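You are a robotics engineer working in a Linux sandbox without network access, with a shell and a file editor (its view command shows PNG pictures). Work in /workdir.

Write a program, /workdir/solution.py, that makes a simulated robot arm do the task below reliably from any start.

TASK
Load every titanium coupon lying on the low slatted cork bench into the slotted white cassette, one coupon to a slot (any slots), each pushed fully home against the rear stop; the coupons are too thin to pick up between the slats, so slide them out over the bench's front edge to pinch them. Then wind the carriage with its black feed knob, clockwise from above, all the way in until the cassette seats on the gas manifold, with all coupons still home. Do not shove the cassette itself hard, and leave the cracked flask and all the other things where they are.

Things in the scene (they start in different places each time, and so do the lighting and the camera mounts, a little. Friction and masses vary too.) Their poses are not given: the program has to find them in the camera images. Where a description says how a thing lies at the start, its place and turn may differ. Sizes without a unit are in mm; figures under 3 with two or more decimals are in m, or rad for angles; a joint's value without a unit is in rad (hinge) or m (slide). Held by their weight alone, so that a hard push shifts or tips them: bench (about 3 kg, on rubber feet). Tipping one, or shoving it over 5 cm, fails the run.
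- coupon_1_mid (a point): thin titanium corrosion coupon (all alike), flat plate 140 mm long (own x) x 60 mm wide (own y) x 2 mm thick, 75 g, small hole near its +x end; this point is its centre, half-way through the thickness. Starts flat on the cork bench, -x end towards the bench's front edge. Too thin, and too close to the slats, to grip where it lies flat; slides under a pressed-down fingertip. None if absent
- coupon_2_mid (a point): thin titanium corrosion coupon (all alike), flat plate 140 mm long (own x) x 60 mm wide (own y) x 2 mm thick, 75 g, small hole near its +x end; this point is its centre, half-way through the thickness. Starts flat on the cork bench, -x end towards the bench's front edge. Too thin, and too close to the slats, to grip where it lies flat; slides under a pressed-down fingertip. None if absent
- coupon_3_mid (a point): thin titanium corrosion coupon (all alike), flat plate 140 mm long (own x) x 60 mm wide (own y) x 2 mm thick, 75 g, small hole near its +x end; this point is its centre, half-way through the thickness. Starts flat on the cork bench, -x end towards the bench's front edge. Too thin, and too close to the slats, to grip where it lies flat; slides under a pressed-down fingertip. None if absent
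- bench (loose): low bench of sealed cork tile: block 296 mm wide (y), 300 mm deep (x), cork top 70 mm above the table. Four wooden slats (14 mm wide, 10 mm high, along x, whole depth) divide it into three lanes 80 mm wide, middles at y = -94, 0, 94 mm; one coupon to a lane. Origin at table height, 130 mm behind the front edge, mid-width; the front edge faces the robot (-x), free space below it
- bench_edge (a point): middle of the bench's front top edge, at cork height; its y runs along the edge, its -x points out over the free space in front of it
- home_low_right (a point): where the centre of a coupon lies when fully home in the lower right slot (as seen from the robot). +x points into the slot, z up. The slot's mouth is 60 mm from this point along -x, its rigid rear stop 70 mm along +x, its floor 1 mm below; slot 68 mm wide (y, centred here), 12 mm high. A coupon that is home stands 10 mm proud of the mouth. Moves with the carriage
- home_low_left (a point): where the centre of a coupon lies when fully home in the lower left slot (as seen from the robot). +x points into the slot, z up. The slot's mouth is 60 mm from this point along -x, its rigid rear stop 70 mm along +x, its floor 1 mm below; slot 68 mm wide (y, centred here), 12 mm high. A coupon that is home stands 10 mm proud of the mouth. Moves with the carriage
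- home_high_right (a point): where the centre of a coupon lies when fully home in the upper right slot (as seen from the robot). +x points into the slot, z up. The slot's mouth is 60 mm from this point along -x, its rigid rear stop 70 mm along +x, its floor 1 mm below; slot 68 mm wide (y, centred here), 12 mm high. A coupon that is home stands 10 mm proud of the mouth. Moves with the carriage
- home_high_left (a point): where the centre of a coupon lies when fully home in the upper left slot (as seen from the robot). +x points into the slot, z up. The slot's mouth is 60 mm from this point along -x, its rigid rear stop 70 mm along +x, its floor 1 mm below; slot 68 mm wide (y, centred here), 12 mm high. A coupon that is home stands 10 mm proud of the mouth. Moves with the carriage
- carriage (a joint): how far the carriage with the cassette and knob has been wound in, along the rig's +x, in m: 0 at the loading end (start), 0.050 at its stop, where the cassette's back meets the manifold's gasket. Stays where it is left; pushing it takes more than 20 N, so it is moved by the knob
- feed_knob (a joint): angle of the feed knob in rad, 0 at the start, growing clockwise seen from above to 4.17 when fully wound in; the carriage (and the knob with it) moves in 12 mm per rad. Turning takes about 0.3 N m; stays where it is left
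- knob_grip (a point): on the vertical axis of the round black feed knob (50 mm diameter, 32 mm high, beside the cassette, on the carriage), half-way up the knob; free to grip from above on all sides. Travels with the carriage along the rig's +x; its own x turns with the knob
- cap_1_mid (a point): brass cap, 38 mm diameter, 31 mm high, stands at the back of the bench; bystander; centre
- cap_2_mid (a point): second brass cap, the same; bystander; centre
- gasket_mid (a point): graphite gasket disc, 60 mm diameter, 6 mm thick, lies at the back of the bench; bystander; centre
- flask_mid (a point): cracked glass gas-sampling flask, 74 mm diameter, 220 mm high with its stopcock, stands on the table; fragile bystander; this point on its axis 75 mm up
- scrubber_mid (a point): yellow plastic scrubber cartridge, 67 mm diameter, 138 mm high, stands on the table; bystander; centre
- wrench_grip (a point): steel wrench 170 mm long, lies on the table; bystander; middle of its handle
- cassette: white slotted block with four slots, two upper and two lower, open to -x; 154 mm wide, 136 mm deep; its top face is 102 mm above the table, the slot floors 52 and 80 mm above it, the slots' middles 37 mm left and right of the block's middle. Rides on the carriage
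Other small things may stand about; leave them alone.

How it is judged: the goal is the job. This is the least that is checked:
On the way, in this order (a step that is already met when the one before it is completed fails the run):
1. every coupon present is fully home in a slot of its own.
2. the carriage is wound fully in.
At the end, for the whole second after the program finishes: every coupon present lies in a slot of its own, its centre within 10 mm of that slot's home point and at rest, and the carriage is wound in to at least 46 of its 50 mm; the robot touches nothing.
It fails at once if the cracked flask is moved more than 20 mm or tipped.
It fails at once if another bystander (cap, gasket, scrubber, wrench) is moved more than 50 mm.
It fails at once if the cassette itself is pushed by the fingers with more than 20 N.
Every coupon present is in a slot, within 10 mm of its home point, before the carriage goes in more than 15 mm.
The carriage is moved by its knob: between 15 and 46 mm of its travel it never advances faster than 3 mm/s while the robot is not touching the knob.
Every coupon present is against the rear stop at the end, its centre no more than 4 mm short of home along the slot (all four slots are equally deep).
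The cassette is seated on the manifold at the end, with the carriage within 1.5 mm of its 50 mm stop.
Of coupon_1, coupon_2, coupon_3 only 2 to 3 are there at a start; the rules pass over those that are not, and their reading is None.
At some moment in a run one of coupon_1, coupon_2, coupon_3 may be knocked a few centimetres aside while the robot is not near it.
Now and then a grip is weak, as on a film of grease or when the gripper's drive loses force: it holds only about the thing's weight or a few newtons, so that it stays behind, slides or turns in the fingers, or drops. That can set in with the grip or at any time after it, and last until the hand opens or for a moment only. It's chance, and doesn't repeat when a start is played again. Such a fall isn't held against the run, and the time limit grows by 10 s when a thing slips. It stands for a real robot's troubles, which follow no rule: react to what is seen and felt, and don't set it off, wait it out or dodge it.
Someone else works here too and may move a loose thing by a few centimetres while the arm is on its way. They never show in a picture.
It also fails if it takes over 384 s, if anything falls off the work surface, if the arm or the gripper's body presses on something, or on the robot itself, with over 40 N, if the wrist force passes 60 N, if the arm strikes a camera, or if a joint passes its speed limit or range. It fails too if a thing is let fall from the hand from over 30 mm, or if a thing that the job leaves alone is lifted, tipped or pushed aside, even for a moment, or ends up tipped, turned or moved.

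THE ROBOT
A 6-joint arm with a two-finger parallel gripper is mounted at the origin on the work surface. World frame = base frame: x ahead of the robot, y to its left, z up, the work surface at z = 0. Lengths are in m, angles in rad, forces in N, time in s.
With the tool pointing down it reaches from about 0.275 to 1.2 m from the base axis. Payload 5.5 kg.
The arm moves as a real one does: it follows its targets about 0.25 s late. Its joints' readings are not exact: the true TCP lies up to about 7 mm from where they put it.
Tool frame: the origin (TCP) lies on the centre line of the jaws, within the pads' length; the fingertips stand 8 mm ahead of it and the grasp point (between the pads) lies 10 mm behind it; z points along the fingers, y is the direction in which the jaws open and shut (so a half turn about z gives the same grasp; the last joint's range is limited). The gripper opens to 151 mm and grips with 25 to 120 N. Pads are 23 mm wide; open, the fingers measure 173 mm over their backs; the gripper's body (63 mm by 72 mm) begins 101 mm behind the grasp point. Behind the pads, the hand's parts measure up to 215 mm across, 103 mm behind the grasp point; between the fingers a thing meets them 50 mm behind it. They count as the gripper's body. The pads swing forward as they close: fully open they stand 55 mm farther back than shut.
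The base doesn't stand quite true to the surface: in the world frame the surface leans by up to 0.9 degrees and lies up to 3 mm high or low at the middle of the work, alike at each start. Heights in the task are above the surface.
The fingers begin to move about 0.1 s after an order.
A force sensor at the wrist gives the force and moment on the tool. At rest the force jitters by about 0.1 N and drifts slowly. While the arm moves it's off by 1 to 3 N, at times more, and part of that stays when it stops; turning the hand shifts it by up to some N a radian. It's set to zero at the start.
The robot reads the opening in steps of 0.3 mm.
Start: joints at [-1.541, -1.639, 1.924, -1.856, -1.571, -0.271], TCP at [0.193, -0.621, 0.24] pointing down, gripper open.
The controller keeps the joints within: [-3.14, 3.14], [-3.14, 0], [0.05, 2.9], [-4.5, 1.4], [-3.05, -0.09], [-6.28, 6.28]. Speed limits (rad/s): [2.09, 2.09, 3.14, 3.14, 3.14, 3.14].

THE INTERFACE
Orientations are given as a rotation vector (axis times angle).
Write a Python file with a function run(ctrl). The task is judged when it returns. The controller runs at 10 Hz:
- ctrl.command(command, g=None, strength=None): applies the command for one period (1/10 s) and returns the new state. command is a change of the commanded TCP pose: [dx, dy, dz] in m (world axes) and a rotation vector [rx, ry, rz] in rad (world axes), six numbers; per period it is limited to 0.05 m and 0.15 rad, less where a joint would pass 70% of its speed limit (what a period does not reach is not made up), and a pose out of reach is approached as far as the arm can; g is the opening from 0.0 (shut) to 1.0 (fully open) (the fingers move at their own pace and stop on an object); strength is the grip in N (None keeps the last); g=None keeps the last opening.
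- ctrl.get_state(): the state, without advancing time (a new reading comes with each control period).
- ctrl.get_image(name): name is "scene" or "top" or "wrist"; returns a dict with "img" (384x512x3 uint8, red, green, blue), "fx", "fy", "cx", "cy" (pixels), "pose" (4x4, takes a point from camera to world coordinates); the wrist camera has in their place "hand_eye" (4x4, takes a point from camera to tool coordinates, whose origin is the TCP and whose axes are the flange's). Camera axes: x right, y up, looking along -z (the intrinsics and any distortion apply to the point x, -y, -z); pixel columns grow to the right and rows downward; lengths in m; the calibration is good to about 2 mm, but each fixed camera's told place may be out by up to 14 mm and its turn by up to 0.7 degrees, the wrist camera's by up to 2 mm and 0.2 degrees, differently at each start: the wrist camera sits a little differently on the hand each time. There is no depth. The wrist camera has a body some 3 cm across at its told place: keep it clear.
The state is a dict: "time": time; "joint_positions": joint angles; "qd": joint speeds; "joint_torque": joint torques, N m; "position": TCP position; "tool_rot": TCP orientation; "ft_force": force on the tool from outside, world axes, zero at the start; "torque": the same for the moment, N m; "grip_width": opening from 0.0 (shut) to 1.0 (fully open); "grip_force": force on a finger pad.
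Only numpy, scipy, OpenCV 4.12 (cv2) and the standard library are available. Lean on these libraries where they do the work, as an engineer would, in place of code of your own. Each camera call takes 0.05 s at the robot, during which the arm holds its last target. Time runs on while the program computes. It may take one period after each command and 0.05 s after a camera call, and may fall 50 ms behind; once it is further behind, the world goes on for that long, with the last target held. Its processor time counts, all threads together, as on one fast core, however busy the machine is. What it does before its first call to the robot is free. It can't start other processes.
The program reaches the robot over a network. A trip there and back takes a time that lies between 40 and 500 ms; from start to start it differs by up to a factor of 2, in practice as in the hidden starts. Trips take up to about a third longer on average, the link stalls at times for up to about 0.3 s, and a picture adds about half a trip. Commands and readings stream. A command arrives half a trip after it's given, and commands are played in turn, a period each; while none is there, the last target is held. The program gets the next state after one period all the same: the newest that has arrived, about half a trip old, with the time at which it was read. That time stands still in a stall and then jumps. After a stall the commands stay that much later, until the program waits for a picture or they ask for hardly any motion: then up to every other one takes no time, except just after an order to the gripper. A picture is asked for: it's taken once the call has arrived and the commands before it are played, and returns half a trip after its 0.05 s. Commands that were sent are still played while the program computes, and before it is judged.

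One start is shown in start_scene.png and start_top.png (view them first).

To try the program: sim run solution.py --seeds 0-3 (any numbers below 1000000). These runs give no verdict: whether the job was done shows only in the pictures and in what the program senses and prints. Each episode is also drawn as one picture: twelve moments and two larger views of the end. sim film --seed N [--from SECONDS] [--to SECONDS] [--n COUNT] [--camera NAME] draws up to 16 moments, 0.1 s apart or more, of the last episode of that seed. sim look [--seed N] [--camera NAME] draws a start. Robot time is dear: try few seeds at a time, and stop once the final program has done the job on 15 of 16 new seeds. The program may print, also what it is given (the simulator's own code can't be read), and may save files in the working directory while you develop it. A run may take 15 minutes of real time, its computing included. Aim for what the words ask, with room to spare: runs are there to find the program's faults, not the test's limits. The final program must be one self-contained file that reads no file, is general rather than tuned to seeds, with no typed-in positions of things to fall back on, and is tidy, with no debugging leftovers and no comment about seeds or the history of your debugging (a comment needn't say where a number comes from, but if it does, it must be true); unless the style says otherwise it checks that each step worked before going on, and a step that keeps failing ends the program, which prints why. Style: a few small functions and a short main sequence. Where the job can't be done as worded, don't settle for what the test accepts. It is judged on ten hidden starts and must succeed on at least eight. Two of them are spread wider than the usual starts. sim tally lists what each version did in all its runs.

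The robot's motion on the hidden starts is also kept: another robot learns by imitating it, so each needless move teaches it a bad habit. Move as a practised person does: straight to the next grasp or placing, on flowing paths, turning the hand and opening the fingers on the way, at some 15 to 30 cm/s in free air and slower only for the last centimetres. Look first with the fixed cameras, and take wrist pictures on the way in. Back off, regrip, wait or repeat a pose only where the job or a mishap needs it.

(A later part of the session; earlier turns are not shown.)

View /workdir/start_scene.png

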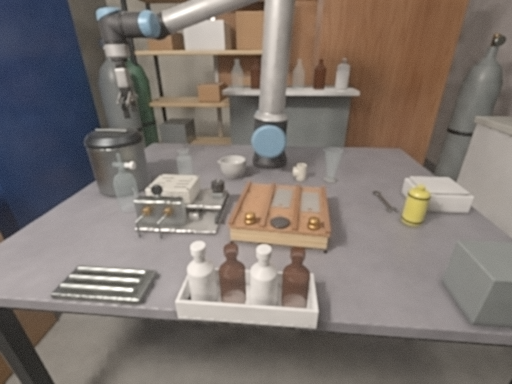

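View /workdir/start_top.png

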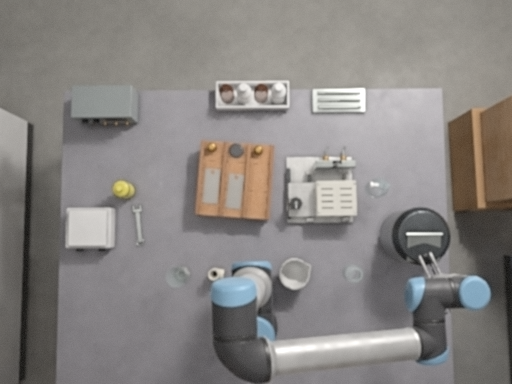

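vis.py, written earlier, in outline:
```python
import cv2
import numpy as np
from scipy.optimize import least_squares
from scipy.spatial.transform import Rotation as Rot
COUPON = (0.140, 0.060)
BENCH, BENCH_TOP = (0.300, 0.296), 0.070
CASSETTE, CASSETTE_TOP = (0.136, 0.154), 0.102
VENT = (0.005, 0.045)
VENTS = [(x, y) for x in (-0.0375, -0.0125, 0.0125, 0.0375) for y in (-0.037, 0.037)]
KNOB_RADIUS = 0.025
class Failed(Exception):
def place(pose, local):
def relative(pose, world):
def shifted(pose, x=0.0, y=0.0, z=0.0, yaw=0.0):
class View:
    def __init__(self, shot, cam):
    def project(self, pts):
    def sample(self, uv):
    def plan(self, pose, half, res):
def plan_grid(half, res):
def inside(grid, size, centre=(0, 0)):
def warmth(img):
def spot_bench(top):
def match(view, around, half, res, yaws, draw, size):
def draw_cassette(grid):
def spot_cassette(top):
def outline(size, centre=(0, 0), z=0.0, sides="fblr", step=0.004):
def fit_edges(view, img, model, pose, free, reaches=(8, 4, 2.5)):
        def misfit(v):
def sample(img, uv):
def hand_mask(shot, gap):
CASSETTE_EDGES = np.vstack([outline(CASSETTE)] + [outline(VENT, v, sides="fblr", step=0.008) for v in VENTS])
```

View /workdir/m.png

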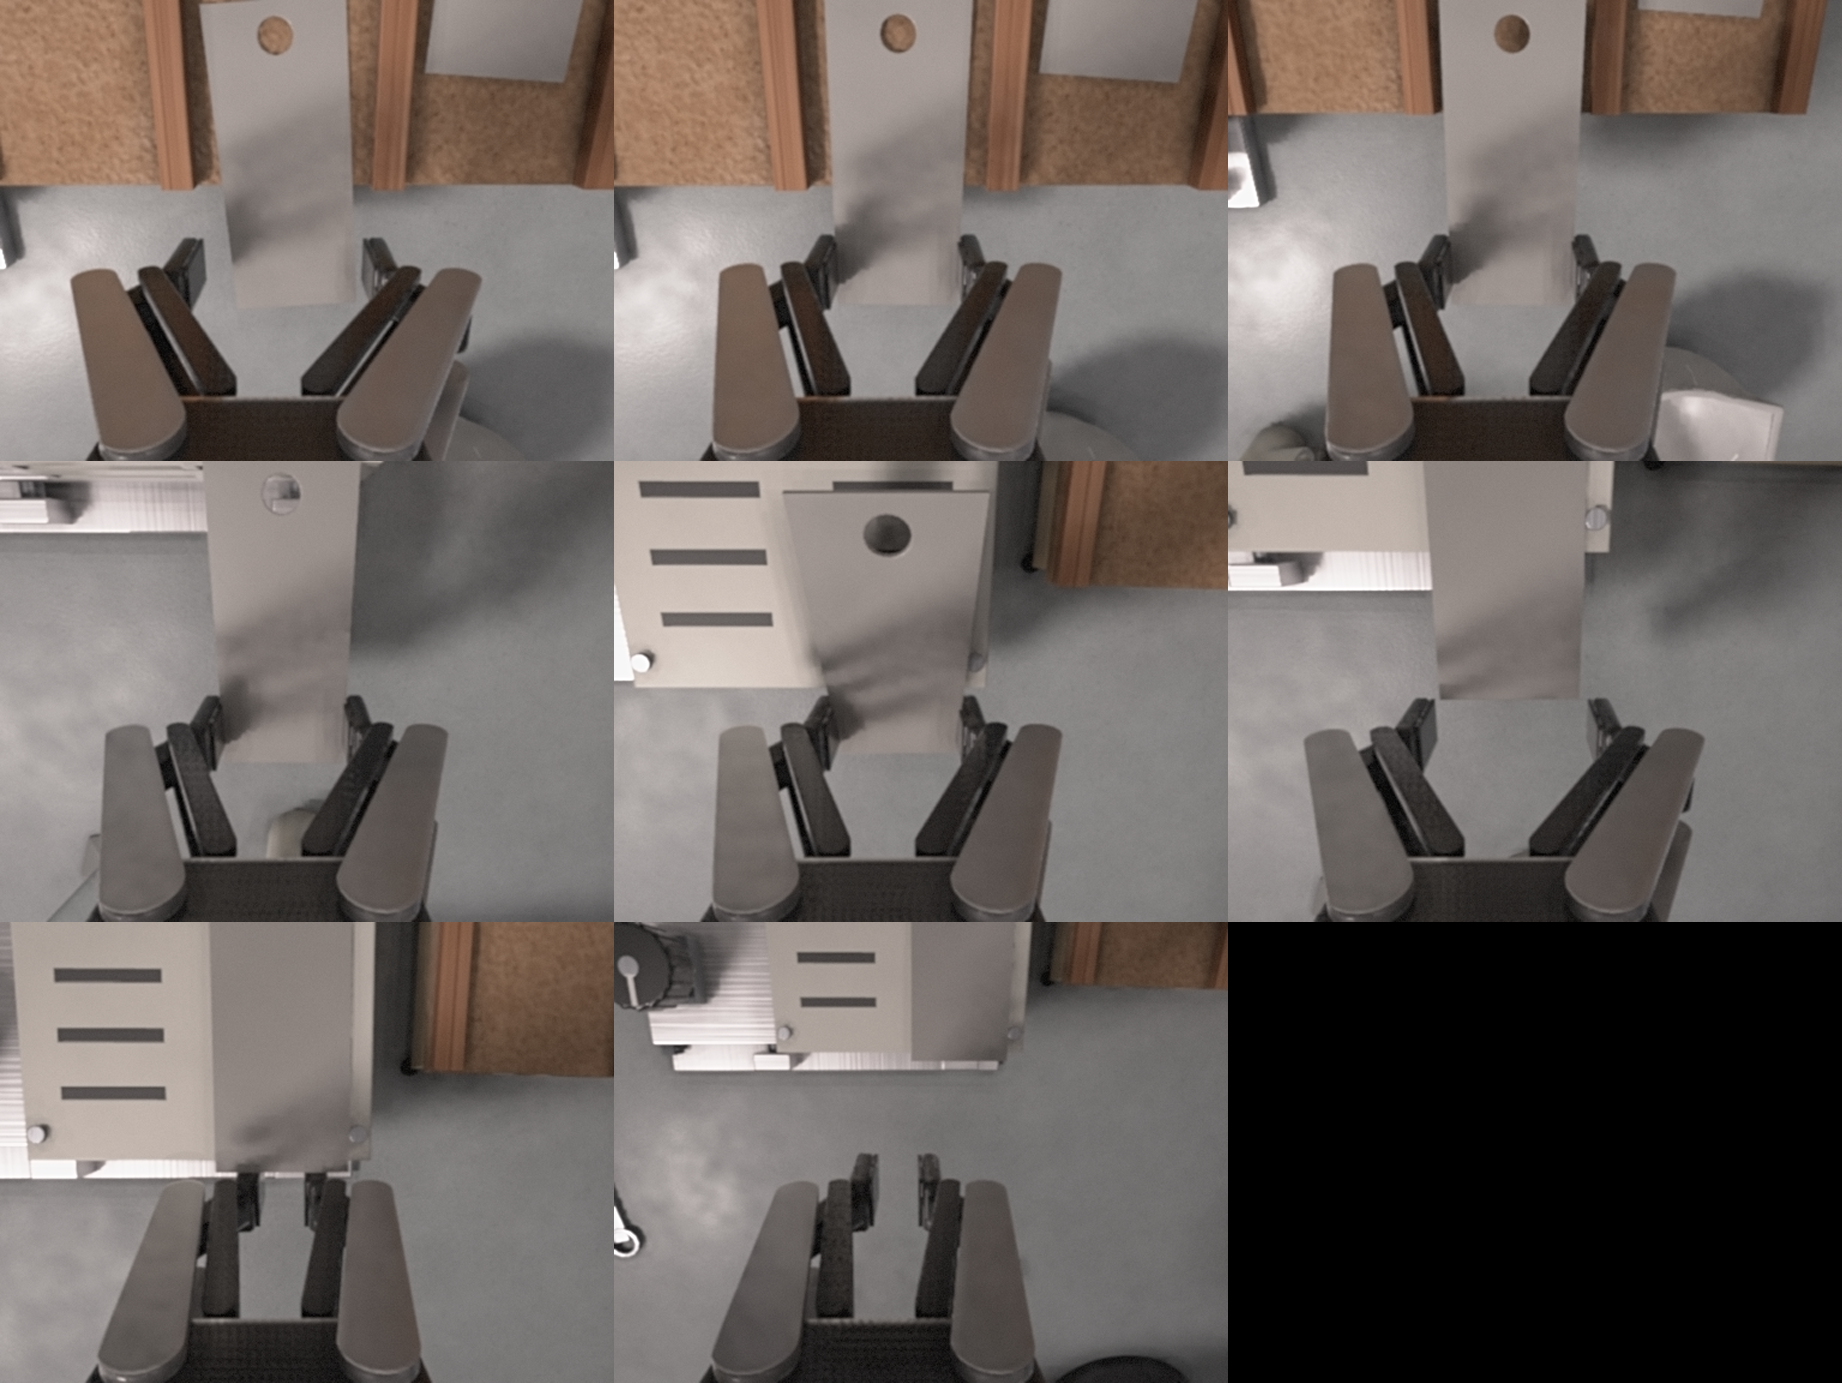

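```bash
cd /workdir; seq 60 219 | while read s; do f=$(sim look --seed $s --camera top | awk '{print $2}'); mv $f looks/top_$s.png; done
cat > a6.py <<'E'
from vis import *
import pickle
top=pickle.load(open('d/e1.pkl','rb'))[0]
R=[]
for s in range(220):
    img=cv2.imread(f'looks/top_{s}.png'); v=View({**top,'img':img[...,::-1]},top['pose'])
    b=spot_bench(v);sc,c=spot_cassette(v)
    def dist(p):
        r=np.abs(relative(b,p)[:,:2])-np.array(BENCH)/2
        return r.max(1).min()
    cor=place(c,[[x,y,0] for x in np.linspace(-.22,-.07,8) for y in(-.037,.037)])
    kn=place(c,[[-.017,.162,0],[.033,.162,0]])
    pin=place(b,[[-.167,y,0] for y in(-.094,.094)])
    R.append([s,*b[[0,1,3]],*c[[0,1,3]],sc,dist(cor),dist(kn),cor[:,0].min(),cor[:,1].min(),pin[:,0].min(),np.linalg.norm(pin[:,None,:2]-kn[None,:1,:2],axis=2).min(),np.linalg.norm(cor[:,:2]-[.216,-.16],axis=1).min()])
R=np.array(R)
for i,n in enumerate('bx by byaw cx cy cyaw score corridor-bench knob-bench corx cory pinx pin-knob cor-mortar'.split(),1):
    o=R[:,i].argsort();print(n,[(int(R[k,0]),round(R[k,i],3).item()) for k in list(o[:4])+list(o[-2:])])
E
python3 a6.py
```

```text
Traceback (most recent call last):
  File "/workdir/a6.py", line 7, in <module>
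    b=spot_bench(v);sc,c=spot_cassette(v)
  File "/workdir/vis.py", line 63, in spot_bench
    raise Failed("bench not seen")
vis.Failed: bench not seen
```

```bash
cd /workdir; cat > a7.py <<'E'
from vis import *
import pickle
top=pickle.load(open('d/e1.pkl','rb'))[0]
ims=[]
for s in range(220):
    img=cv2.imread(f'looks/top_{s}.png'); v=View({**top,'img':img[...,::-1]},top['pose'])
    try: spot_bench(v)
    except Failed:
        print(s); f=v.img; m=((warmth(f) > 0.11) & (f[..., 0] > 1.15 * f[..., 1])); ims.append(np.hstack([img,np.dstack([m*255]*3).astype(np.uint8)]))
cv2.imwrite('m.png',np.vstack(ims[:4]))
E
python3 a7.py
```

View /workdir/m.png

```text
159
```

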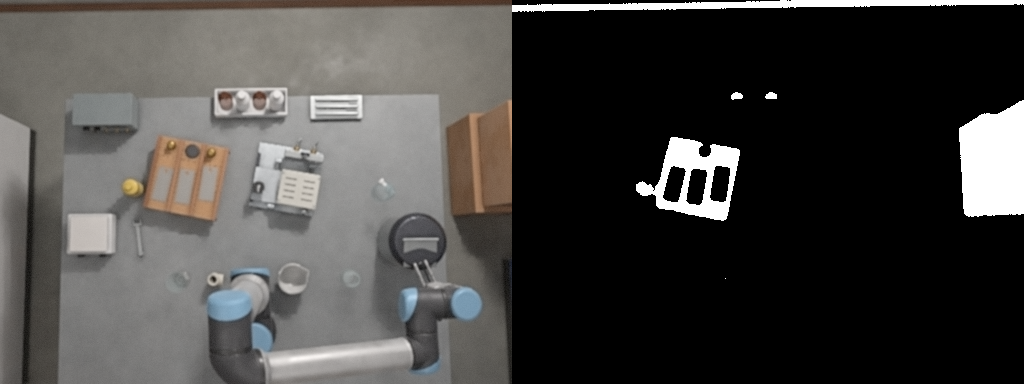

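```bash
cd /workdir; cat > solution.py <<'E'
"""Load the titanium coupons into the cassette and wind the carriage onto the manifold.

A pose is (x, y, z, yaw, pitch), pitch raising its x axis. The hand's pose has the wrist
camera on its +x side and the fingers along its -z.
"""
import cv2
import numpy as np
from scipy.optimize import least_squares
from scipy.spatial.transform import Rotation

cv2.setNumThreads(1)

# The things. Poses of bench, cassette, knob and coupon are at the middle of their top faces.
COUPON, THICKNESS = np.array([0.140, 0.060]), 0.002
BENCH, BENCH_TOP = np.array([0.300, 0.296]), 0.070
LANES, SLATS, SLAT_WIDTH, SLAT_HEIGHT = (-0.094, 0, 0.094), (-0.141, -0.047, 0.047, 0.141), 0.014, 0.010
CASSETTE, CASSETTE_TOP = np.array([0.136, 0.154]), 0.102
SLOT_Y, LOW_FLOOR, HIGH_FLOOR, PROUD = 0.037, 0.052, 0.080, 0.010
VENT = np.array([0.005, 0.045])
VENTS = [(x, y) for x in (-0.0375, -0.0125, 0.0125, 0.0375) for y in (-SLOT_Y, SLOT_Y)]
KNOB_RADIUS, KNOB_DOT, KNOB_BESIDE = 0.024, 0.0055, (-0.017, 0.162)
TRAVEL, FEED = 0.050, 0.012

# The hand and how it moves.
FULL_GAP, LINK, TIP, HALF_PAD = 0.151, 0.080, 0.008, 0.0115
PRESS_GAP, WIDE_GAP = 0.030, 0.076
PERIOD, FAST, TURN_RATE = 0.1, 0.26, 1.0
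OVERHANG, PINCH_OUT, PUSH_PITCH = 0.058, 0.018, 0.15
CARRY_HEIGHT, BASE_CLEARANCE = 0.125, 0.33
TRIES = 4


class Failed(Exception):
    """A step did not work."""


# ---------------------------------------------------------------- geometry

def axes(pose):
    return Rotation.from_euler("ZY", [pose[3], -pose[4]]).as_matrix()


def place(pose, local):
    return np.asarray(local) @ axes(pose).T + pose[:3]


def relative(pose, world):
    return (np.asarray(world)[..., :3] - pose[:3]) @ axes(pose)


def shifted(pose, x=0.0, y=0.0, z=0.0, yaw=0.0, pitch=0.0):
    """The pose moved along its level axes and turned."""
    return pose + np.r_[place(pose * [0, 0, 0, 1, 0], [x, y, z]), yaw, pitch]


def at_height(pose, z):
    return np.r_[pose[:2], z, pose[3:]]


def inside(grid, size, centre=(0, 0)):
    return (np.abs(grid[..., :2] - centre) < np.asarray(size) / 2).all(-1)


def outline(size, centre=(0, 0), z=0.0, sides="fblr", step=0.004):
    """Rows of point and direction along a rectangle's front, back, left and right sides."""
    rows = []
    for side in sides:
        out = np.array({"f": (-1, 0), "b": (1, 0), "l": (0, 1), "r": (0, -1)}[side])
        along = np.abs(out[::-1])
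        length = along @ size - 0.004
        for t in np.linspace(-length / 2, length / 2, int(length / step) + 1):
            rows.append([*(centre + out * size / 2 + along * t), z, *along, 0])
    return np.array(rows)


def ring(radius, count):
    a = np.linspace(0, 2 * np.pi, count, endpoint=False)
    return np.c_[radius * np.cos(a), radius * np.sin(a), 0 * a, -np.sin(a), np.cos(a), 0 * a]


def tip_reach(gap):
    """How far the fingertips stand ahead of the TCP at this opening."""
    return TIP - LINK + np.sqrt(LINK ** 2 - gap ** 2 / 4)


# ---------------------------------------------------------------- seeing

def sample(img, uv):
    return cv2.remap(img, uv.astype(np.float32), None, cv2.INTER_LINEAR)


def square(half, cell):
    a = np.arange(-round(half / cell), round(half / cell) + 1) * cell
    return np.stack(np.meshgrid(a, a, [0.0], indexing="ij"), -1)[:, :, 0]


class View:
    """A picture with its camera's pose, and a mask of the pixels that the hand leaves clear."""

    def __init__(self, shot, camera):
        self.img, self.camera = shot["img"].astype(np.float32), camera
        self.focal, self.centre = np.array([shot["fx"], -shot["fy"]]), np.array([shot["cx"], shot["cy"]])
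        self.clear = np.ones(self.img.shape[:2], np.float32)

    def project(self, points):
        p = (points - self.camera[:3, 3]) @ self.camera[:3, :3]
        return self.centre + self.focal * p[..., :2] / -p[..., 2:]

    def hide_hand(self, hand, gap):
        tips = [(0.0125, gap / 2 + 0.012, -z) for z in (tip_reach(gap), -0.04)]
        links = [(0.018, gap / 2 + 0.033, 0.035), (0.018, 0.048, 0.14)]
        for part in tips, links:
            corners = np.concatenate([np.array(part) * [i, j, 1] for i in (-1, 1) for j in (-1, 1)])
            hull = cv2.convexHull(self.project(place(hand, corners)).astype(np.int32))
            cv2.fillConvexPoly(self.clear, hull, 0)


def cork(img):
    """+1 where the picture has the bench's orange, -1 elsewhere."""
    red, green, blue = cv2.split(img)
    warm = (red - blue > 0.09 * (red + green + blue + 10)) & (green - blue < 0.68 * (red - blue))
    return np.where(warm, 1, -1).astype(np.float32)


def detail(img, width):
    return cv2.GaussianBlur(img, (0, 0), 0.7) - cv2.GaussianBlur(img, (0, 0), width)


def contrast(img, width):
    return np.tanh(8 * detail(np.log(img.mean(-1) + 10), width))


def match(view, feature, draw, size, guess, reach, cell, yaws):
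    """Best (score, pose) of a drawn pattern in a bird's-eye view of the feature image."""
    grid, patch = square(reach + size, cell), square(size, cell)
    plan = sample(feature * view.clear, view.project(place(guess, grid)))
    best, border = (-np.inf, guess), len(patch) // 2
    for yaw in yaws:
        pattern = draw(relative(np.array([0, 0, 0, yaw, 0]), patch)).astype(np.float32)
        scores = cv2.matchTemplate(plan, pattern / np.abs(pattern).sum(), cv2.TM_CCORR)
        _, score, _, (j, i) = cv2.minMaxLoc(scores)
        if score > best[0]:
            best = score, shifted(guess, *grid[i + border, j + border], yaw=yaw)
    return best


def fit_edges(view, img, model, pose, free, reaches):
    """Move the pose's free coordinates until the model lies on the picture's edges.

    Returns the pose and the share of the visible model points that have an edge.
    """
    pose, soft = pose.copy(), cv2.GaussianBlur(img, (0, 0), 0.8)
    for reach in reaches:
        uv = view.project(place(pose, model[:, :3]))
        along = view.project(place(pose, model[:, :3] + 0.001 * model[:, 3:])) - uv
        along = (along / np.linalg.norm(along, axis=1, keepdims=True))[:, None]
        normal = along[..., ::-1] * [1, -1]
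        probe = uv[:, None] + np.arange(-reach, reach + 0.1, 0.25)[:, None] * normal
        seen = (sample(view.clear, probe) > 0.99).all(1)
        if seen.sum() < 12:
            return pose, 0.0
        jump = sum(sample(soft, probe + k * along + normal) - sample(soft, probe + k * along - normal)
                   for k in (-2, 0, 2))
        edge = probe[np.arange(len(uv)), np.linalg.norm(np.atleast_3d(jump), axis=-1).argmax(1)]

        def misfit(change):
            trial = pose.copy()
            trial[free] += change
            return ((view.project(place(trial, model[:, :3])) - edge) * normal[:, 0]).sum(1)[seen]

        fit = least_squares(lambda d: np.r_[misfit(d), 20 * d], np.zeros(len(free)), loss="cauchy",
                            f_scale=reach / 5, x_scale=0.01, max_nfev=12)
        share = (np.abs(misfit(fit.x)) < 1).mean()
        pose[free] += fit.x
    return pose, share


def draw_bench(grid):
    slats = np.any([inside(grid, (BENCH[0], SLAT_WIDTH), (0, y)) for y in SLATS], 0)
    return 1.5 * inside(grid, BENCH) + slats - 1.0 * inside(grid, BENCH + 0.030)


def draw_coupon(grid):
    return inside(grid, COUPON + 0.016) - 2.0 * inside(grid, COUPON)


def draw_cassette(grid):
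    vents = np.any([inside(grid, VENT, v) for v in VENTS], 0)
    return detail(0.4 * inside(grid, CASSETTE) - vents, 0.008 / np.linalg.norm(grid[1, 0] - grid[0, 0]))


def draw_knob(grid):
    r = np.linalg.norm(grid, axis=-1)
    return 4.0 * (r < KNOB_DOT) - 2.0 * (r < KNOB_RADIUS) + (r < KNOB_RADIUS + 0.007)


def survey(top):
    """Rough poses of the bench, the cassette and the coupons, from the top camera."""
    yaws, orange = np.radians(np.arange(-60, 61, 4)), cork(top.img)
    ahead = np.array([0.65, 0, 0, 0, 0])
    score, bench = match(top, orange, draw_bench, 0.24, at_height(ahead, BENCH_TOP), 0.5, 0.005, yaws)
    if score < 0.35:
        raise Failed("the top camera does not see the bench")
    bench, _ = fit_edges(top, orange, outline(BENCH), bench, [0, 1, 3], (4, 3))
    score, cassette = match(top, contrast(top.img, 2), draw_cassette, 0.11, at_height(ahead, CASSETTE_TOP),
                            0.5, 0.003, yaws)
    if score < 0.15:
        raise Failed("the top camera does not see the cassette")
    lanes = [find_in_lane(top, bench, y) for y in LANES]
    return bench, cassette, [relative(bench, c)[:2] for c in lanes if c is not None]


def find_in_lane(view, bench, y):
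    """Rough pose of the coupon in the lane at y, or None."""
    grid = square(0.22, 0.004)
    lane = View.__new__(View)
    lane.__dict__.update(view.__dict__, clear=np.zeros_like(view.clear))
    corners = np.array([(x, y + dy, 0) for x, dy in ((-0.15, -0.055), (-0.15, 0.055), (0.1, 0.055), (0.1, -0.055))])
    cv2.fillConvexPoly(lane.clear, view.project(place(bench, corners)).round().astype(np.int32), 1)
    lane.clear *= view.clear
    score, coupon = match(lane, cork(view.img), draw_coupon, 0.085, shifted(bench, -0.06, y, THICKNESS),
                          0.08, 0.002, np.radians(np.arange(-9, 10, 3)))
    return coupon if score > 0.3 else None


def find_bench(view, guess):
    orange = cork(view.img)
    _, bench = match(view, orange, draw_bench, 0.19, guess, 0.06, 0.003, np.radians(np.arange(-12, 13, 3)))
    edges = np.vstack([outline(BENCH, sides="f"), outline(BENCH, z=SLAT_HEIGHT, sides="lr", step=0.008)])
    bench, share = fit_edges(view, view.img[..., 0] - view.img[..., 2], edges, bench, [0, 1, 3], (10, 5, 3))
    print("bench", bench, share)
    if share < 0.4:
        raise Failed("the wrist camera does not see the bench")
    return bench


def find_coupon(view, bench, y):
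    coupon = find_in_lane(view, bench, y)
    if coupon is not None:
        warmth = view.img[..., 0] - view.img[..., 2]
        coupon, _ = fit_edges(view, warmth, outline(COUPON), coupon, [0, 1, 3], (8, 4))
        coupon, share = fit_edges(view, warmth, outline(COUPON), coupon, [0, 1, 2, 3], (4, 3))
        print("coupon", coupon, relative(bench, coupon), share)
        if share > 0.5:
            return coupon
    raise Failed("no coupon seen in its lane")


def find_cassette(view, guess):
    _, rough = match(view, contrast(view.img, 7), draw_cassette, 0.10, guess, 0.06, 0.002,
                     np.radians([-6, -3, 0, 3, 6]))
    edges = np.vstack([outline(CASSETTE)] + [outline(VENT, v, step=0.008) for v in VENTS])
    cassette, share = fit_edges(view, view.img, edges, rough, [0, 1, 2, 3], (4, 3, 2.5))
    print("cassette", cassette, share)
    if share < 0.7:
        raise Failed("the wrist camera does not see the cassette")
    return cassette


def find_knob(view, guess):
    _, knob = match(view, contrast(view.img, 12), draw_knob, 0.034, guess, 0.03, 0.001, [0])
    edges = np.vstack([ring(KNOB_RADIUS, 40), ring(KNOB_DOT, 24)])
    knob, share = fit_edges(view, view.img, edges, knob, [0, 1], (3, 2.5))
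    print("knob", knob, share)
    if share < 0.4:
        raise Failed("the wrist camera does not see the knob")
    return knob


def find_held(view, guess):
    held, share = fit_edges(view, view.img, outline(COUPON), guess, [0, 1, 2, 4], (10, 6, 4))
    print("held", held, relative(guess, held), share)
    return held if share > 0.6 and abs(held[4] - guess[4]) < 0.06 else None


# ---------------------------------------------------------------- moving

def tool_rotation(pose):
    return Rotation.from_euler("ZYX", [pose[3], -pose[4], np.pi])


class Arm:
    def __init__(self, ctrl):
        self.ctrl, self.state = ctrl, ctrl.get_state()
        self.target = np.r_[self.state["position"], Rotation.from_rotvec(self.state["tool_rot"]).as_euler("ZYX")[0], 0]
        # The wrist camera's error along the hand's axes, learnt from touching what it has seen.
        self.trim, self.margin = np.zeros(3), np.full(3, 0.0045)

    @property
    def pose(self):
        return np.r_[self.state["position"], self.target[3:]]

    @property
    def gap(self):
        return self.state["grip_width"] * FULL_GAP

    def learn(self, axis, error):
        print("learn", axis, error)
        self.trim[axis] += error
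        self.margin[axis] = 0.002

    def step(self, pose, gap=None, strength=None):
        turn = (tool_rotation(pose) * tool_rotation(self.target).inv()).as_rotvec()
        opening = None if gap is None else gap / FULL_GAP
        self.state = self.ctrl.command(np.r_[pose[:3] - self.target[:3], turn], opening, strength)
        self.target = pose.copy()

    def glide(self, *legs, watch=None):
        """Flow through legs of (pose, speed) or (pose, speed, gap), rounding the corners."""
        poses, times = [self.target], [0.0]
        for pose, speed, *_ in legs:
            change = pose - poses[-1]
            times.append(times[-1] + max(np.linalg.norm(change[:3]) / speed, np.abs(change[3:]).max() / TURN_RATE, 0.01))
            poses.append(pose)
        clock = np.arange(PERIOD, times[-1] + 3 * PERIOD, PERIOD)
        for t in clock:
            window = t - PERIOD * np.array([0, 0.5, 1, 1.5, 2])
            gaps = [leg[2] for leg, start in zip(legs, times) if len(leg) > 2 and start < t - PERIOD / 2]
            self.step(np.array([np.interp(window, times, c).mean() for c in np.transpose(poses)]),
                      gaps[-1] if gaps else None)
            if watch:
                watch()

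    def settle(self, within):
        for _ in range(20):
            if np.linalg.norm(self.state["position"] - self.target[:3]) < within:
                return
            self.step(self.target)
        raise Failed("the arm does not reach its target")

    def lean_on(self, pose, direction, lead):
        """Step to the pose, but along direction only to just beyond where the hand is.

        The arm is a stiff spring, so the lead bounds the force however late the link is.
        """
        along = (self.state["position"] - pose[:3]) @ direction + lead
        self.step(pose + along * np.r_[direction, 0, 0])

    def feel(self, direction, lead, reach):
        """Creep on until the pads touch something; returns how far beyond the target that was."""
        start = self.target
        self.settle(0.002)
        for _ in range(150):
            gone = (self.state["position"] - start[:3]) @ direction
            if self.state["grip_force"] > 1:
                return gone
            if gone > reach:
                break
            self.lean_on(start, direction, lead)
        raise Failed("the fingertips felt nothing")

    def set_fingers(self, gap, strength=None):
        """Move the fingers, waiting until they arrive or stop on something."""
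        for _ in range(15):
            self.step(self.target, gap, strength)
            if abs(self.gap - gap) < 0.004 or (gap == 0 and self.state["grip_force"] > 12):
                return

    def look(self):
        self.settle(0.006)
        shot = self.ctrl.get_image("wrist")
        self.state = self.ctrl.get_state()
        tool = np.eye(4)
        tool[:3, :3], tool[:3, 3] = Rotation.from_rotvec(self.state["tool_rot"]).as_matrix(), self.state["position"]
        view = View(shot, tool @ shot["hand_eye"])
        view.hide_hand(self.pose, self.gap)
        return view


# ---------------------------------------------------------------- the job

DOWN = np.array([0, 0, -1.0])


def slide_out(arm, bench, coupon, y):
    """Press on the coupon and draw it down its lane until it overhangs the front edge."""
    touch = shifted(shifted(coupon, 0.020, z=tip_reach(PRESS_GAP)), *arm.trim)
    arm.glide((shifted(touch, z=0.020), 0.2), (shifted(touch, z=arm.margin[2]), 0.06))
    arm.learn(2, arm.margin[2] - arm.feel(DOWN, 0.001, 0.012))
    start, end = arm.target, shifted(shifted(bench, (COUPON[0] - BENCH[0]) / 2 - OVERHANG + 0.020, y), *arm.trim)
    steps = int(np.linalg.norm((end - start)[:2]) / 0.07 / PERIOD) + 4
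    for share in (1 - np.cos(np.linspace(0, np.pi, steps + 1)[1:])) / 2:
        arm.lean_on(start + share * (end - start), DOWN, 0.0008)
    for _ in range(15):
        if np.linalg.norm((arm.pose - end)[:2]) < 0.004:
            break
        arm.lean_on(end, DOWN, 0.0008)
    return at_height(shifted(end, -0.020), arm.pose[2] - tip_reach(PRESS_GAP))


def pinch(arm, coupon):
    """Take the overhanging end between the pads; returns the coupon's pose as then seen."""
    grip = shifted(coupon, OVERHANG - COUPON[0] / 2 - PINCH_OUT, z=-0.008)
    arm.glide((shifted(arm.target, z=0.014), 0.1), (shifted(grip, z=0.030), 0.15, WIDE_GAP), (grip, 0.1))
    arm.settle(0.004)
    arm.set_fingers(0, 40)
    arm.glide((shifted(grip, z=0.020), 0.1))
    view = arm.look()
    return find_held(view, shifted(coupon + arm.pose - grip, *-arm.trim))


def carry(arm, held, mouth, table):
    offset = relative(arm.pose, held)
    ready = shifted(mouth, -COUPON[0] / 2 - 0.015 - offset[0], -offset[1])
    high = at_height(ready, table + CARRY_HEIGHT)
    out = at_height(shifted(arm.target, -0.09), high[2])
    out[0] = max(out[0], min(BASE_CLEARANCE, arm.target[0]))
    arm.glide((out, 0.2), (high, FAST))
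    view = arm.look()
    return find_held(view, shifted(arm.pose, *offset))


def insert(arm, held, mouth):
    offset = relative(arm.pose, held)
    tip = relative(arm.pose, place(held, [COUPON[0] / 2, 0, -THICKNESS / 2]))
    entry = shifted(mouth, -tip[0], -tip[1], 0.006 - tip[2])
    deep = shifted(mouth, -0.023, -tip[1], 0.0045 - offset[2])
    arm.glide((shifted(entry, -0.015), 0.15), (shifted(entry, -0.008), 0.025), (shifted(entry, 0.006), 0.025), (deep, 0.08))
    arm.settle(0.004)
    arm.set_fingers(0.070)
    return 0.023 + COUPON[0] / 2 - offset[0]


def push_home(arm, mouth, proud):
    home = shifted(shifted(mouth, -PROUD - HALF_PAD / np.cos(PUSH_PITCH), z=0.001, pitch=PUSH_PITCH), *arm.trim)
    behind = shifted(home, PROUD - proud - 0.012)
    arm.glide((behind, 0.15), (shifted(behind, -0.004), 0.02, PRESS_GAP), (shifted(behind, 0.004), 0.04),
              (shifted(home, -0.015), 0.09), (shifted(home, -arm.margin[0]), 0.04))
    arm.learn(0, arm.feel(axes(mouth)[:, 0], 0.0007, 0.010) - arm.margin[0])


def turn_knob(arm, knob, angle):
    grip = shifted(shifted(knob, z=-0.018), *arm.trim)
    arm.glide((shifted(grip, z=0.04), FAST, WIDE_GAP), (grip, 0.1))
    arm.settle(0.003)
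    force, torque = arm.state["ft_force"], arm.state["torque"][2]
    arm.set_fingers(0, 40)
    turned, rate = 0.0, 0.0
    while turned < angle + 0.35:
        load = arm.state["ft_force"] - force
        if arm.state["torque"][2] - torque > 0.7 or np.linalg.norm(load) > 30:
            break
        rate = min(rate + 0.2, 0.9, max(0.12, 1.5 * (angle - 0.1 - turned)))
        turned += rate * PERIOD
        grip[:2] += 3e-6 * load[:2]
        arm.step(shifted(grip, turned * FEED, yaw=-turned))
    print("turned", turned, angle)
    arm.set_fingers(WIDE_GAP)
    arm.glide((shifted(arm.target, z=0.07), 0.15))


def do_job(arm):
    shot = arm.ctrl.get_image("top")
    bench, rough, coupons = survey(View(shot, shot["pose"]))
    above = shifted(rough, -0.055, z=0.15)
    rise = np.array([BASE_CLEARANCE - 0.05, min(above[1], -0.42), 0.31, (arm.target[3] + above[3]) / 2, 0])
    arm.glide((rise, FAST, PRESS_GAP), (above, FAST))
    cassette = find_cassette(arm.look(), rough)
    bench[:3] += (cassette - rough)[:3]
    table = cassette[2] - CASSETTE_TOP
    side = np.sign(relative(cassette, bench)[1])
    slots = [(side, LOW_FLOOR), (side, HIGH_FLOOR), (-side, HIGH_FLOOR)]
    leave = []
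    for (x, y), (column, floor) in zip(sorted(coupons, key=lambda c: side * c[1]), slots):
        y = min(LANES, key=lambda lane: abs(lane - y))
        mouth = shifted(cassette, -CASSETTE[0] / 2, column * SLOT_Y, floor - CASSETTE_TOP)
        arm.glide(*leave, (shifted(bench, x - 0.035, y, 0.10), FAST))
        view = arm.look()
        bench = find_bench(view, bench)
        held = pinch(arm, slide_out(arm, bench, find_coupon(view, bench, y), y))
        if held is None:
            raise Failed("pinch")
        held = carry(arm, held, mouth, table)
        if held is None:
            raise Failed("carry")
        arm.learn(1, -relative(arm.pose, held)[1] - arm.trim[1])
        push_home(arm, mouth, insert(arm, held, mouth))
        leave = [(shifted(arm.target, -0.012), 0.1), (at_height(shifted(arm.target, -0.025), table + 0.15), FAST)]
    arm.glide(*leave, (shifted(cassette, -0.11, 0.09, 0.08), FAST, WIDE_GAP))
    knob = find_knob(arm.look(), shifted(cassette, *KNOB_BESIDE))
    turn_knob(arm, knob, TRAVEL / FEED)
    print(relative(knob, find_knob(arm.look(), shifted(knob, TRAVEL))))


def run(ctrl):
    try:
        do_job(Arm(ctrl))
    except Failed as why:
        print("stopped:", why)
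E
cat > devtail.py <<'E'

import pickle as _p, hashlib as _h, time as _t
np.set_printoptions(precision=4,suppress=True,linewidth=160)
_run=run
class _C:
    def __init__(s,c): s.c=c; s.f=None
    def w(s,*a): _p.dump(a,s.f); s.f.flush()
    def command(s,cmd,g=None,strength=None):
        import sys
        st=s.c.command(cmd,g,strength); fr=sys._getframe(1); n=[]
        while fr and fr.f_code.co_name not in('do_job','run'): n.append(fr.f_code.co_name); fr=fr.f_back
        s.w('cmd',n[::-1],np.array(cmd),g,st); return st
    def get_state(s): return s.c.get_state()
    def get_image(s,n):
        im=s.c.get_image(n)
        if s.f is None:
            nm='d/log_%d.pkl'%(_t.time()*10%1e7); print('LOG',nm); s.f=open(nm,'wb')
        s.w('img',n,im,s.c.get_state()); return im
def run(ctrl): _run(_C(ctrl))
E
cat > go.sh <<'E'
cat solution.py devtail.py $2 > dev.py; sim run dev.py --seeds $1 | tee last.txt
python3 - <<'P'
import re,os
seed=None
for l in open('last.txt'):
    m=re.match(r'seed (\d+):',l)
    if m: seed=m[1]
    m=re.search(r'LOG (\S+)',l)
    if m: os.replace(m[1],f'd/s{seed}.pkl')
P
E
cat > rd.py <<'E'
import pickle,cv2,numpy as np,sys
np.set_printoptions(precision=4,suppress=True,linewidth=160)
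def load(seed):
    f=open(f'd/s{seed}.pkl','rb');L=[]
    try:
        while 1: L.append(pickle.load(f))
    except (EOFError,pickle.UnpicklingError): return L
def sheet(ims,w=4,out='m.png'):
    ims=list(ims);ims+=[ims[0]*0]*(-len(ims)%w);cv2.imwrite(out,np.vstack([np.hstack(ims[i:i+w]) for i in range(0,len(ims),w)]))
if __name__=='__main__':
    L=load(sys.argv[1]); sheet([e[2]['img'][...,::-1] for e in L if e[0]=='img'])
    last=None;grp=[]
    for e in L:
        k='/'.join(e[1][:-1]) if e[0]=='cmd' else 'IMG'
        k=k.replace('/lean_on','').replace('/settle','')
        if k!=last: grp.append((k,[]))
        last=k;grp[-1][1].append(e[-1])
        if len(sys.argv)>2 and sys.argv[2] in k: s=e[-1];print(k,round(s['time'],2),(s['position']*1000).round(2),s['ft_force'].round(1),s['torque'].round(2),round(s['grip_width']*151,1),round(s['grip_force'],1),s['joint_positions'][5].round(3))
    if len(sys.argv)<3:
      for k,S in grp: print(f"{S[0]['time']:6.1f} {k:40s} n={len(S):3d} F={max(np.linalg.norm(s['ft_force']) for s in S):5.1f} gf={min(s['grip_force'] for s in S):.1f}..{max(s['grip_force'] for s in S):.1f} w={S[-1]['grip_width']*151:.1f} q3={max(s['joint_positions'][2] for s in S):.2f}")
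E
cat > a6.py <<'E'
from solution import *
import pickle,time
top=pickle.load(open('d/e1.pkl','rb'))[0]
R=[];N=[]
for s in range(220):
    img=cv2.imread(f'looks/top_{s}.png'); v=View({**top,'img':img[...,::-1]},top['pose'])
    t=time.process_time();b,c,cs=survey(v);t=time.process_time()-t;N.append(len(cs))
    def dist(p):
        r=np.abs(relative(b,p)[:,:2])-np.array(BENCH)/2
        return r.max(1).min()
    cor=place(c,[[x,y,0] for x in np.linspace(-.22,-.07,8) for y in(-.037,.037)])
    kn=place(c,[[-.017,.162,0],[.033,.162,0]])
    pin=place(b,[[-.167,y,0] for y in(-.094,.094)])
    R.append([s,*b[[0,1,3]],*c[[0,1,3]],t,dist(cor),dist(kn),cor[:,0].min(),cor[:,1].min(),pin[:,0].min(),np.linalg.norm(pin[:,None,:2]-kn[None,:1,:2],axis=2).min(),np.linalg.norm(cor[:,:2]-[.216,-.16],axis=1).min(),min(k[0] for k in cs),max(k[0] for k in cs)])
R=np.array(R);print(N[:20],np.bincount(N))
for i,n in enumerate('bx by byaw cx cy cyaw time corridor-bench knob-bench corx cory pinx pin-knob cor-mortar cmin cmax'.split(),1):
    o=R[:,i].argsort();print(n,[(int(R[k,0]),round(R[k,i],3).item()) for k in list(o[:4])+list(o[-2:])])
E
python3 a6.py
```

```text
[2, 2, 3, 3, 3, 2, 2, 2, 3, 3, 3, 2, 2, 2, 3, 3, 2, 2, 3, 2] [  0   0 119 101]
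bx [(190, 0.498), (165, 0.5), (37, 0.502), (195, 0.502), (32, 0.706), (216, 0.73)]
by [(168, -0.325), (137, -0.318), (108, -0.305), (217, -0.305), (158, 0.325), (134, 0.329)]
byaw [(136, -0.564), (190, -0.549), (98, -0.536), (40, -0.535), (189, 0.578), (134, 0.618)]
cx [(65, 0.488), (61, 0.491), (190, 0.503), (19, 0.506), (184, 0.899), (189, 0.917)]
cy [(73, -0.405), (28, -0.399), (177, -0.384), (142, -0.381), (203, 0.258), (208, 0.258)]
cyaw [(67, -0.628), (18, -0.489), (61, -0.489), (33, -0.489), (179, 0.559), (206, 0.628)]
time [(136, 0.43), (189, 0.441), (187, 0.441), (137, 0.441), (11, 0.807), (38, 0.853)]
corridor-bench [(184, 0.015), (215, 0.044), (46, 0.045), (28, 0.05), (72, 0.426), (209, 0.427)]
knob-bench [(51, 0.054), (22, 0.058), (7, 0.061), (109, 0.062), (179, 0.514), (168, 0.557)]
corx [(65, 0.272), (61, 0.279), (190, 0.281), (19, 0.284), (184, 0.679), (189, 0.697)]
cory [(174, -0.459), (73, -0.442), (28, -0.436), (40, -0.436), (36, 0.223), (203, 0.231)]
pinx [(190, 0.306), (96, 0.315), (176, 0.321), (37, 0.325), (94, 0.532), (216, 0.56)]
pin-knob [(109, 0.116), (106, 0.122), (82, 0.128), (9, 0.137), (165, 0.61), (168, 0.611)]
cor-mortar [(19, 0.069), (61, 0.07), (65, 0.089), (58, 0.093), (28, 0.478), (189, 0.502)]
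cmin [(217, -0.068), (201, -0.068), (33, -0.068), (153, -0.068), (175, -0.008), (190, -0.008)]
cmax [(90, -0.062), (94, -0.06), (131, -0.06), (144, -0.058), (74, -0.0), (207, -0.0)]
```

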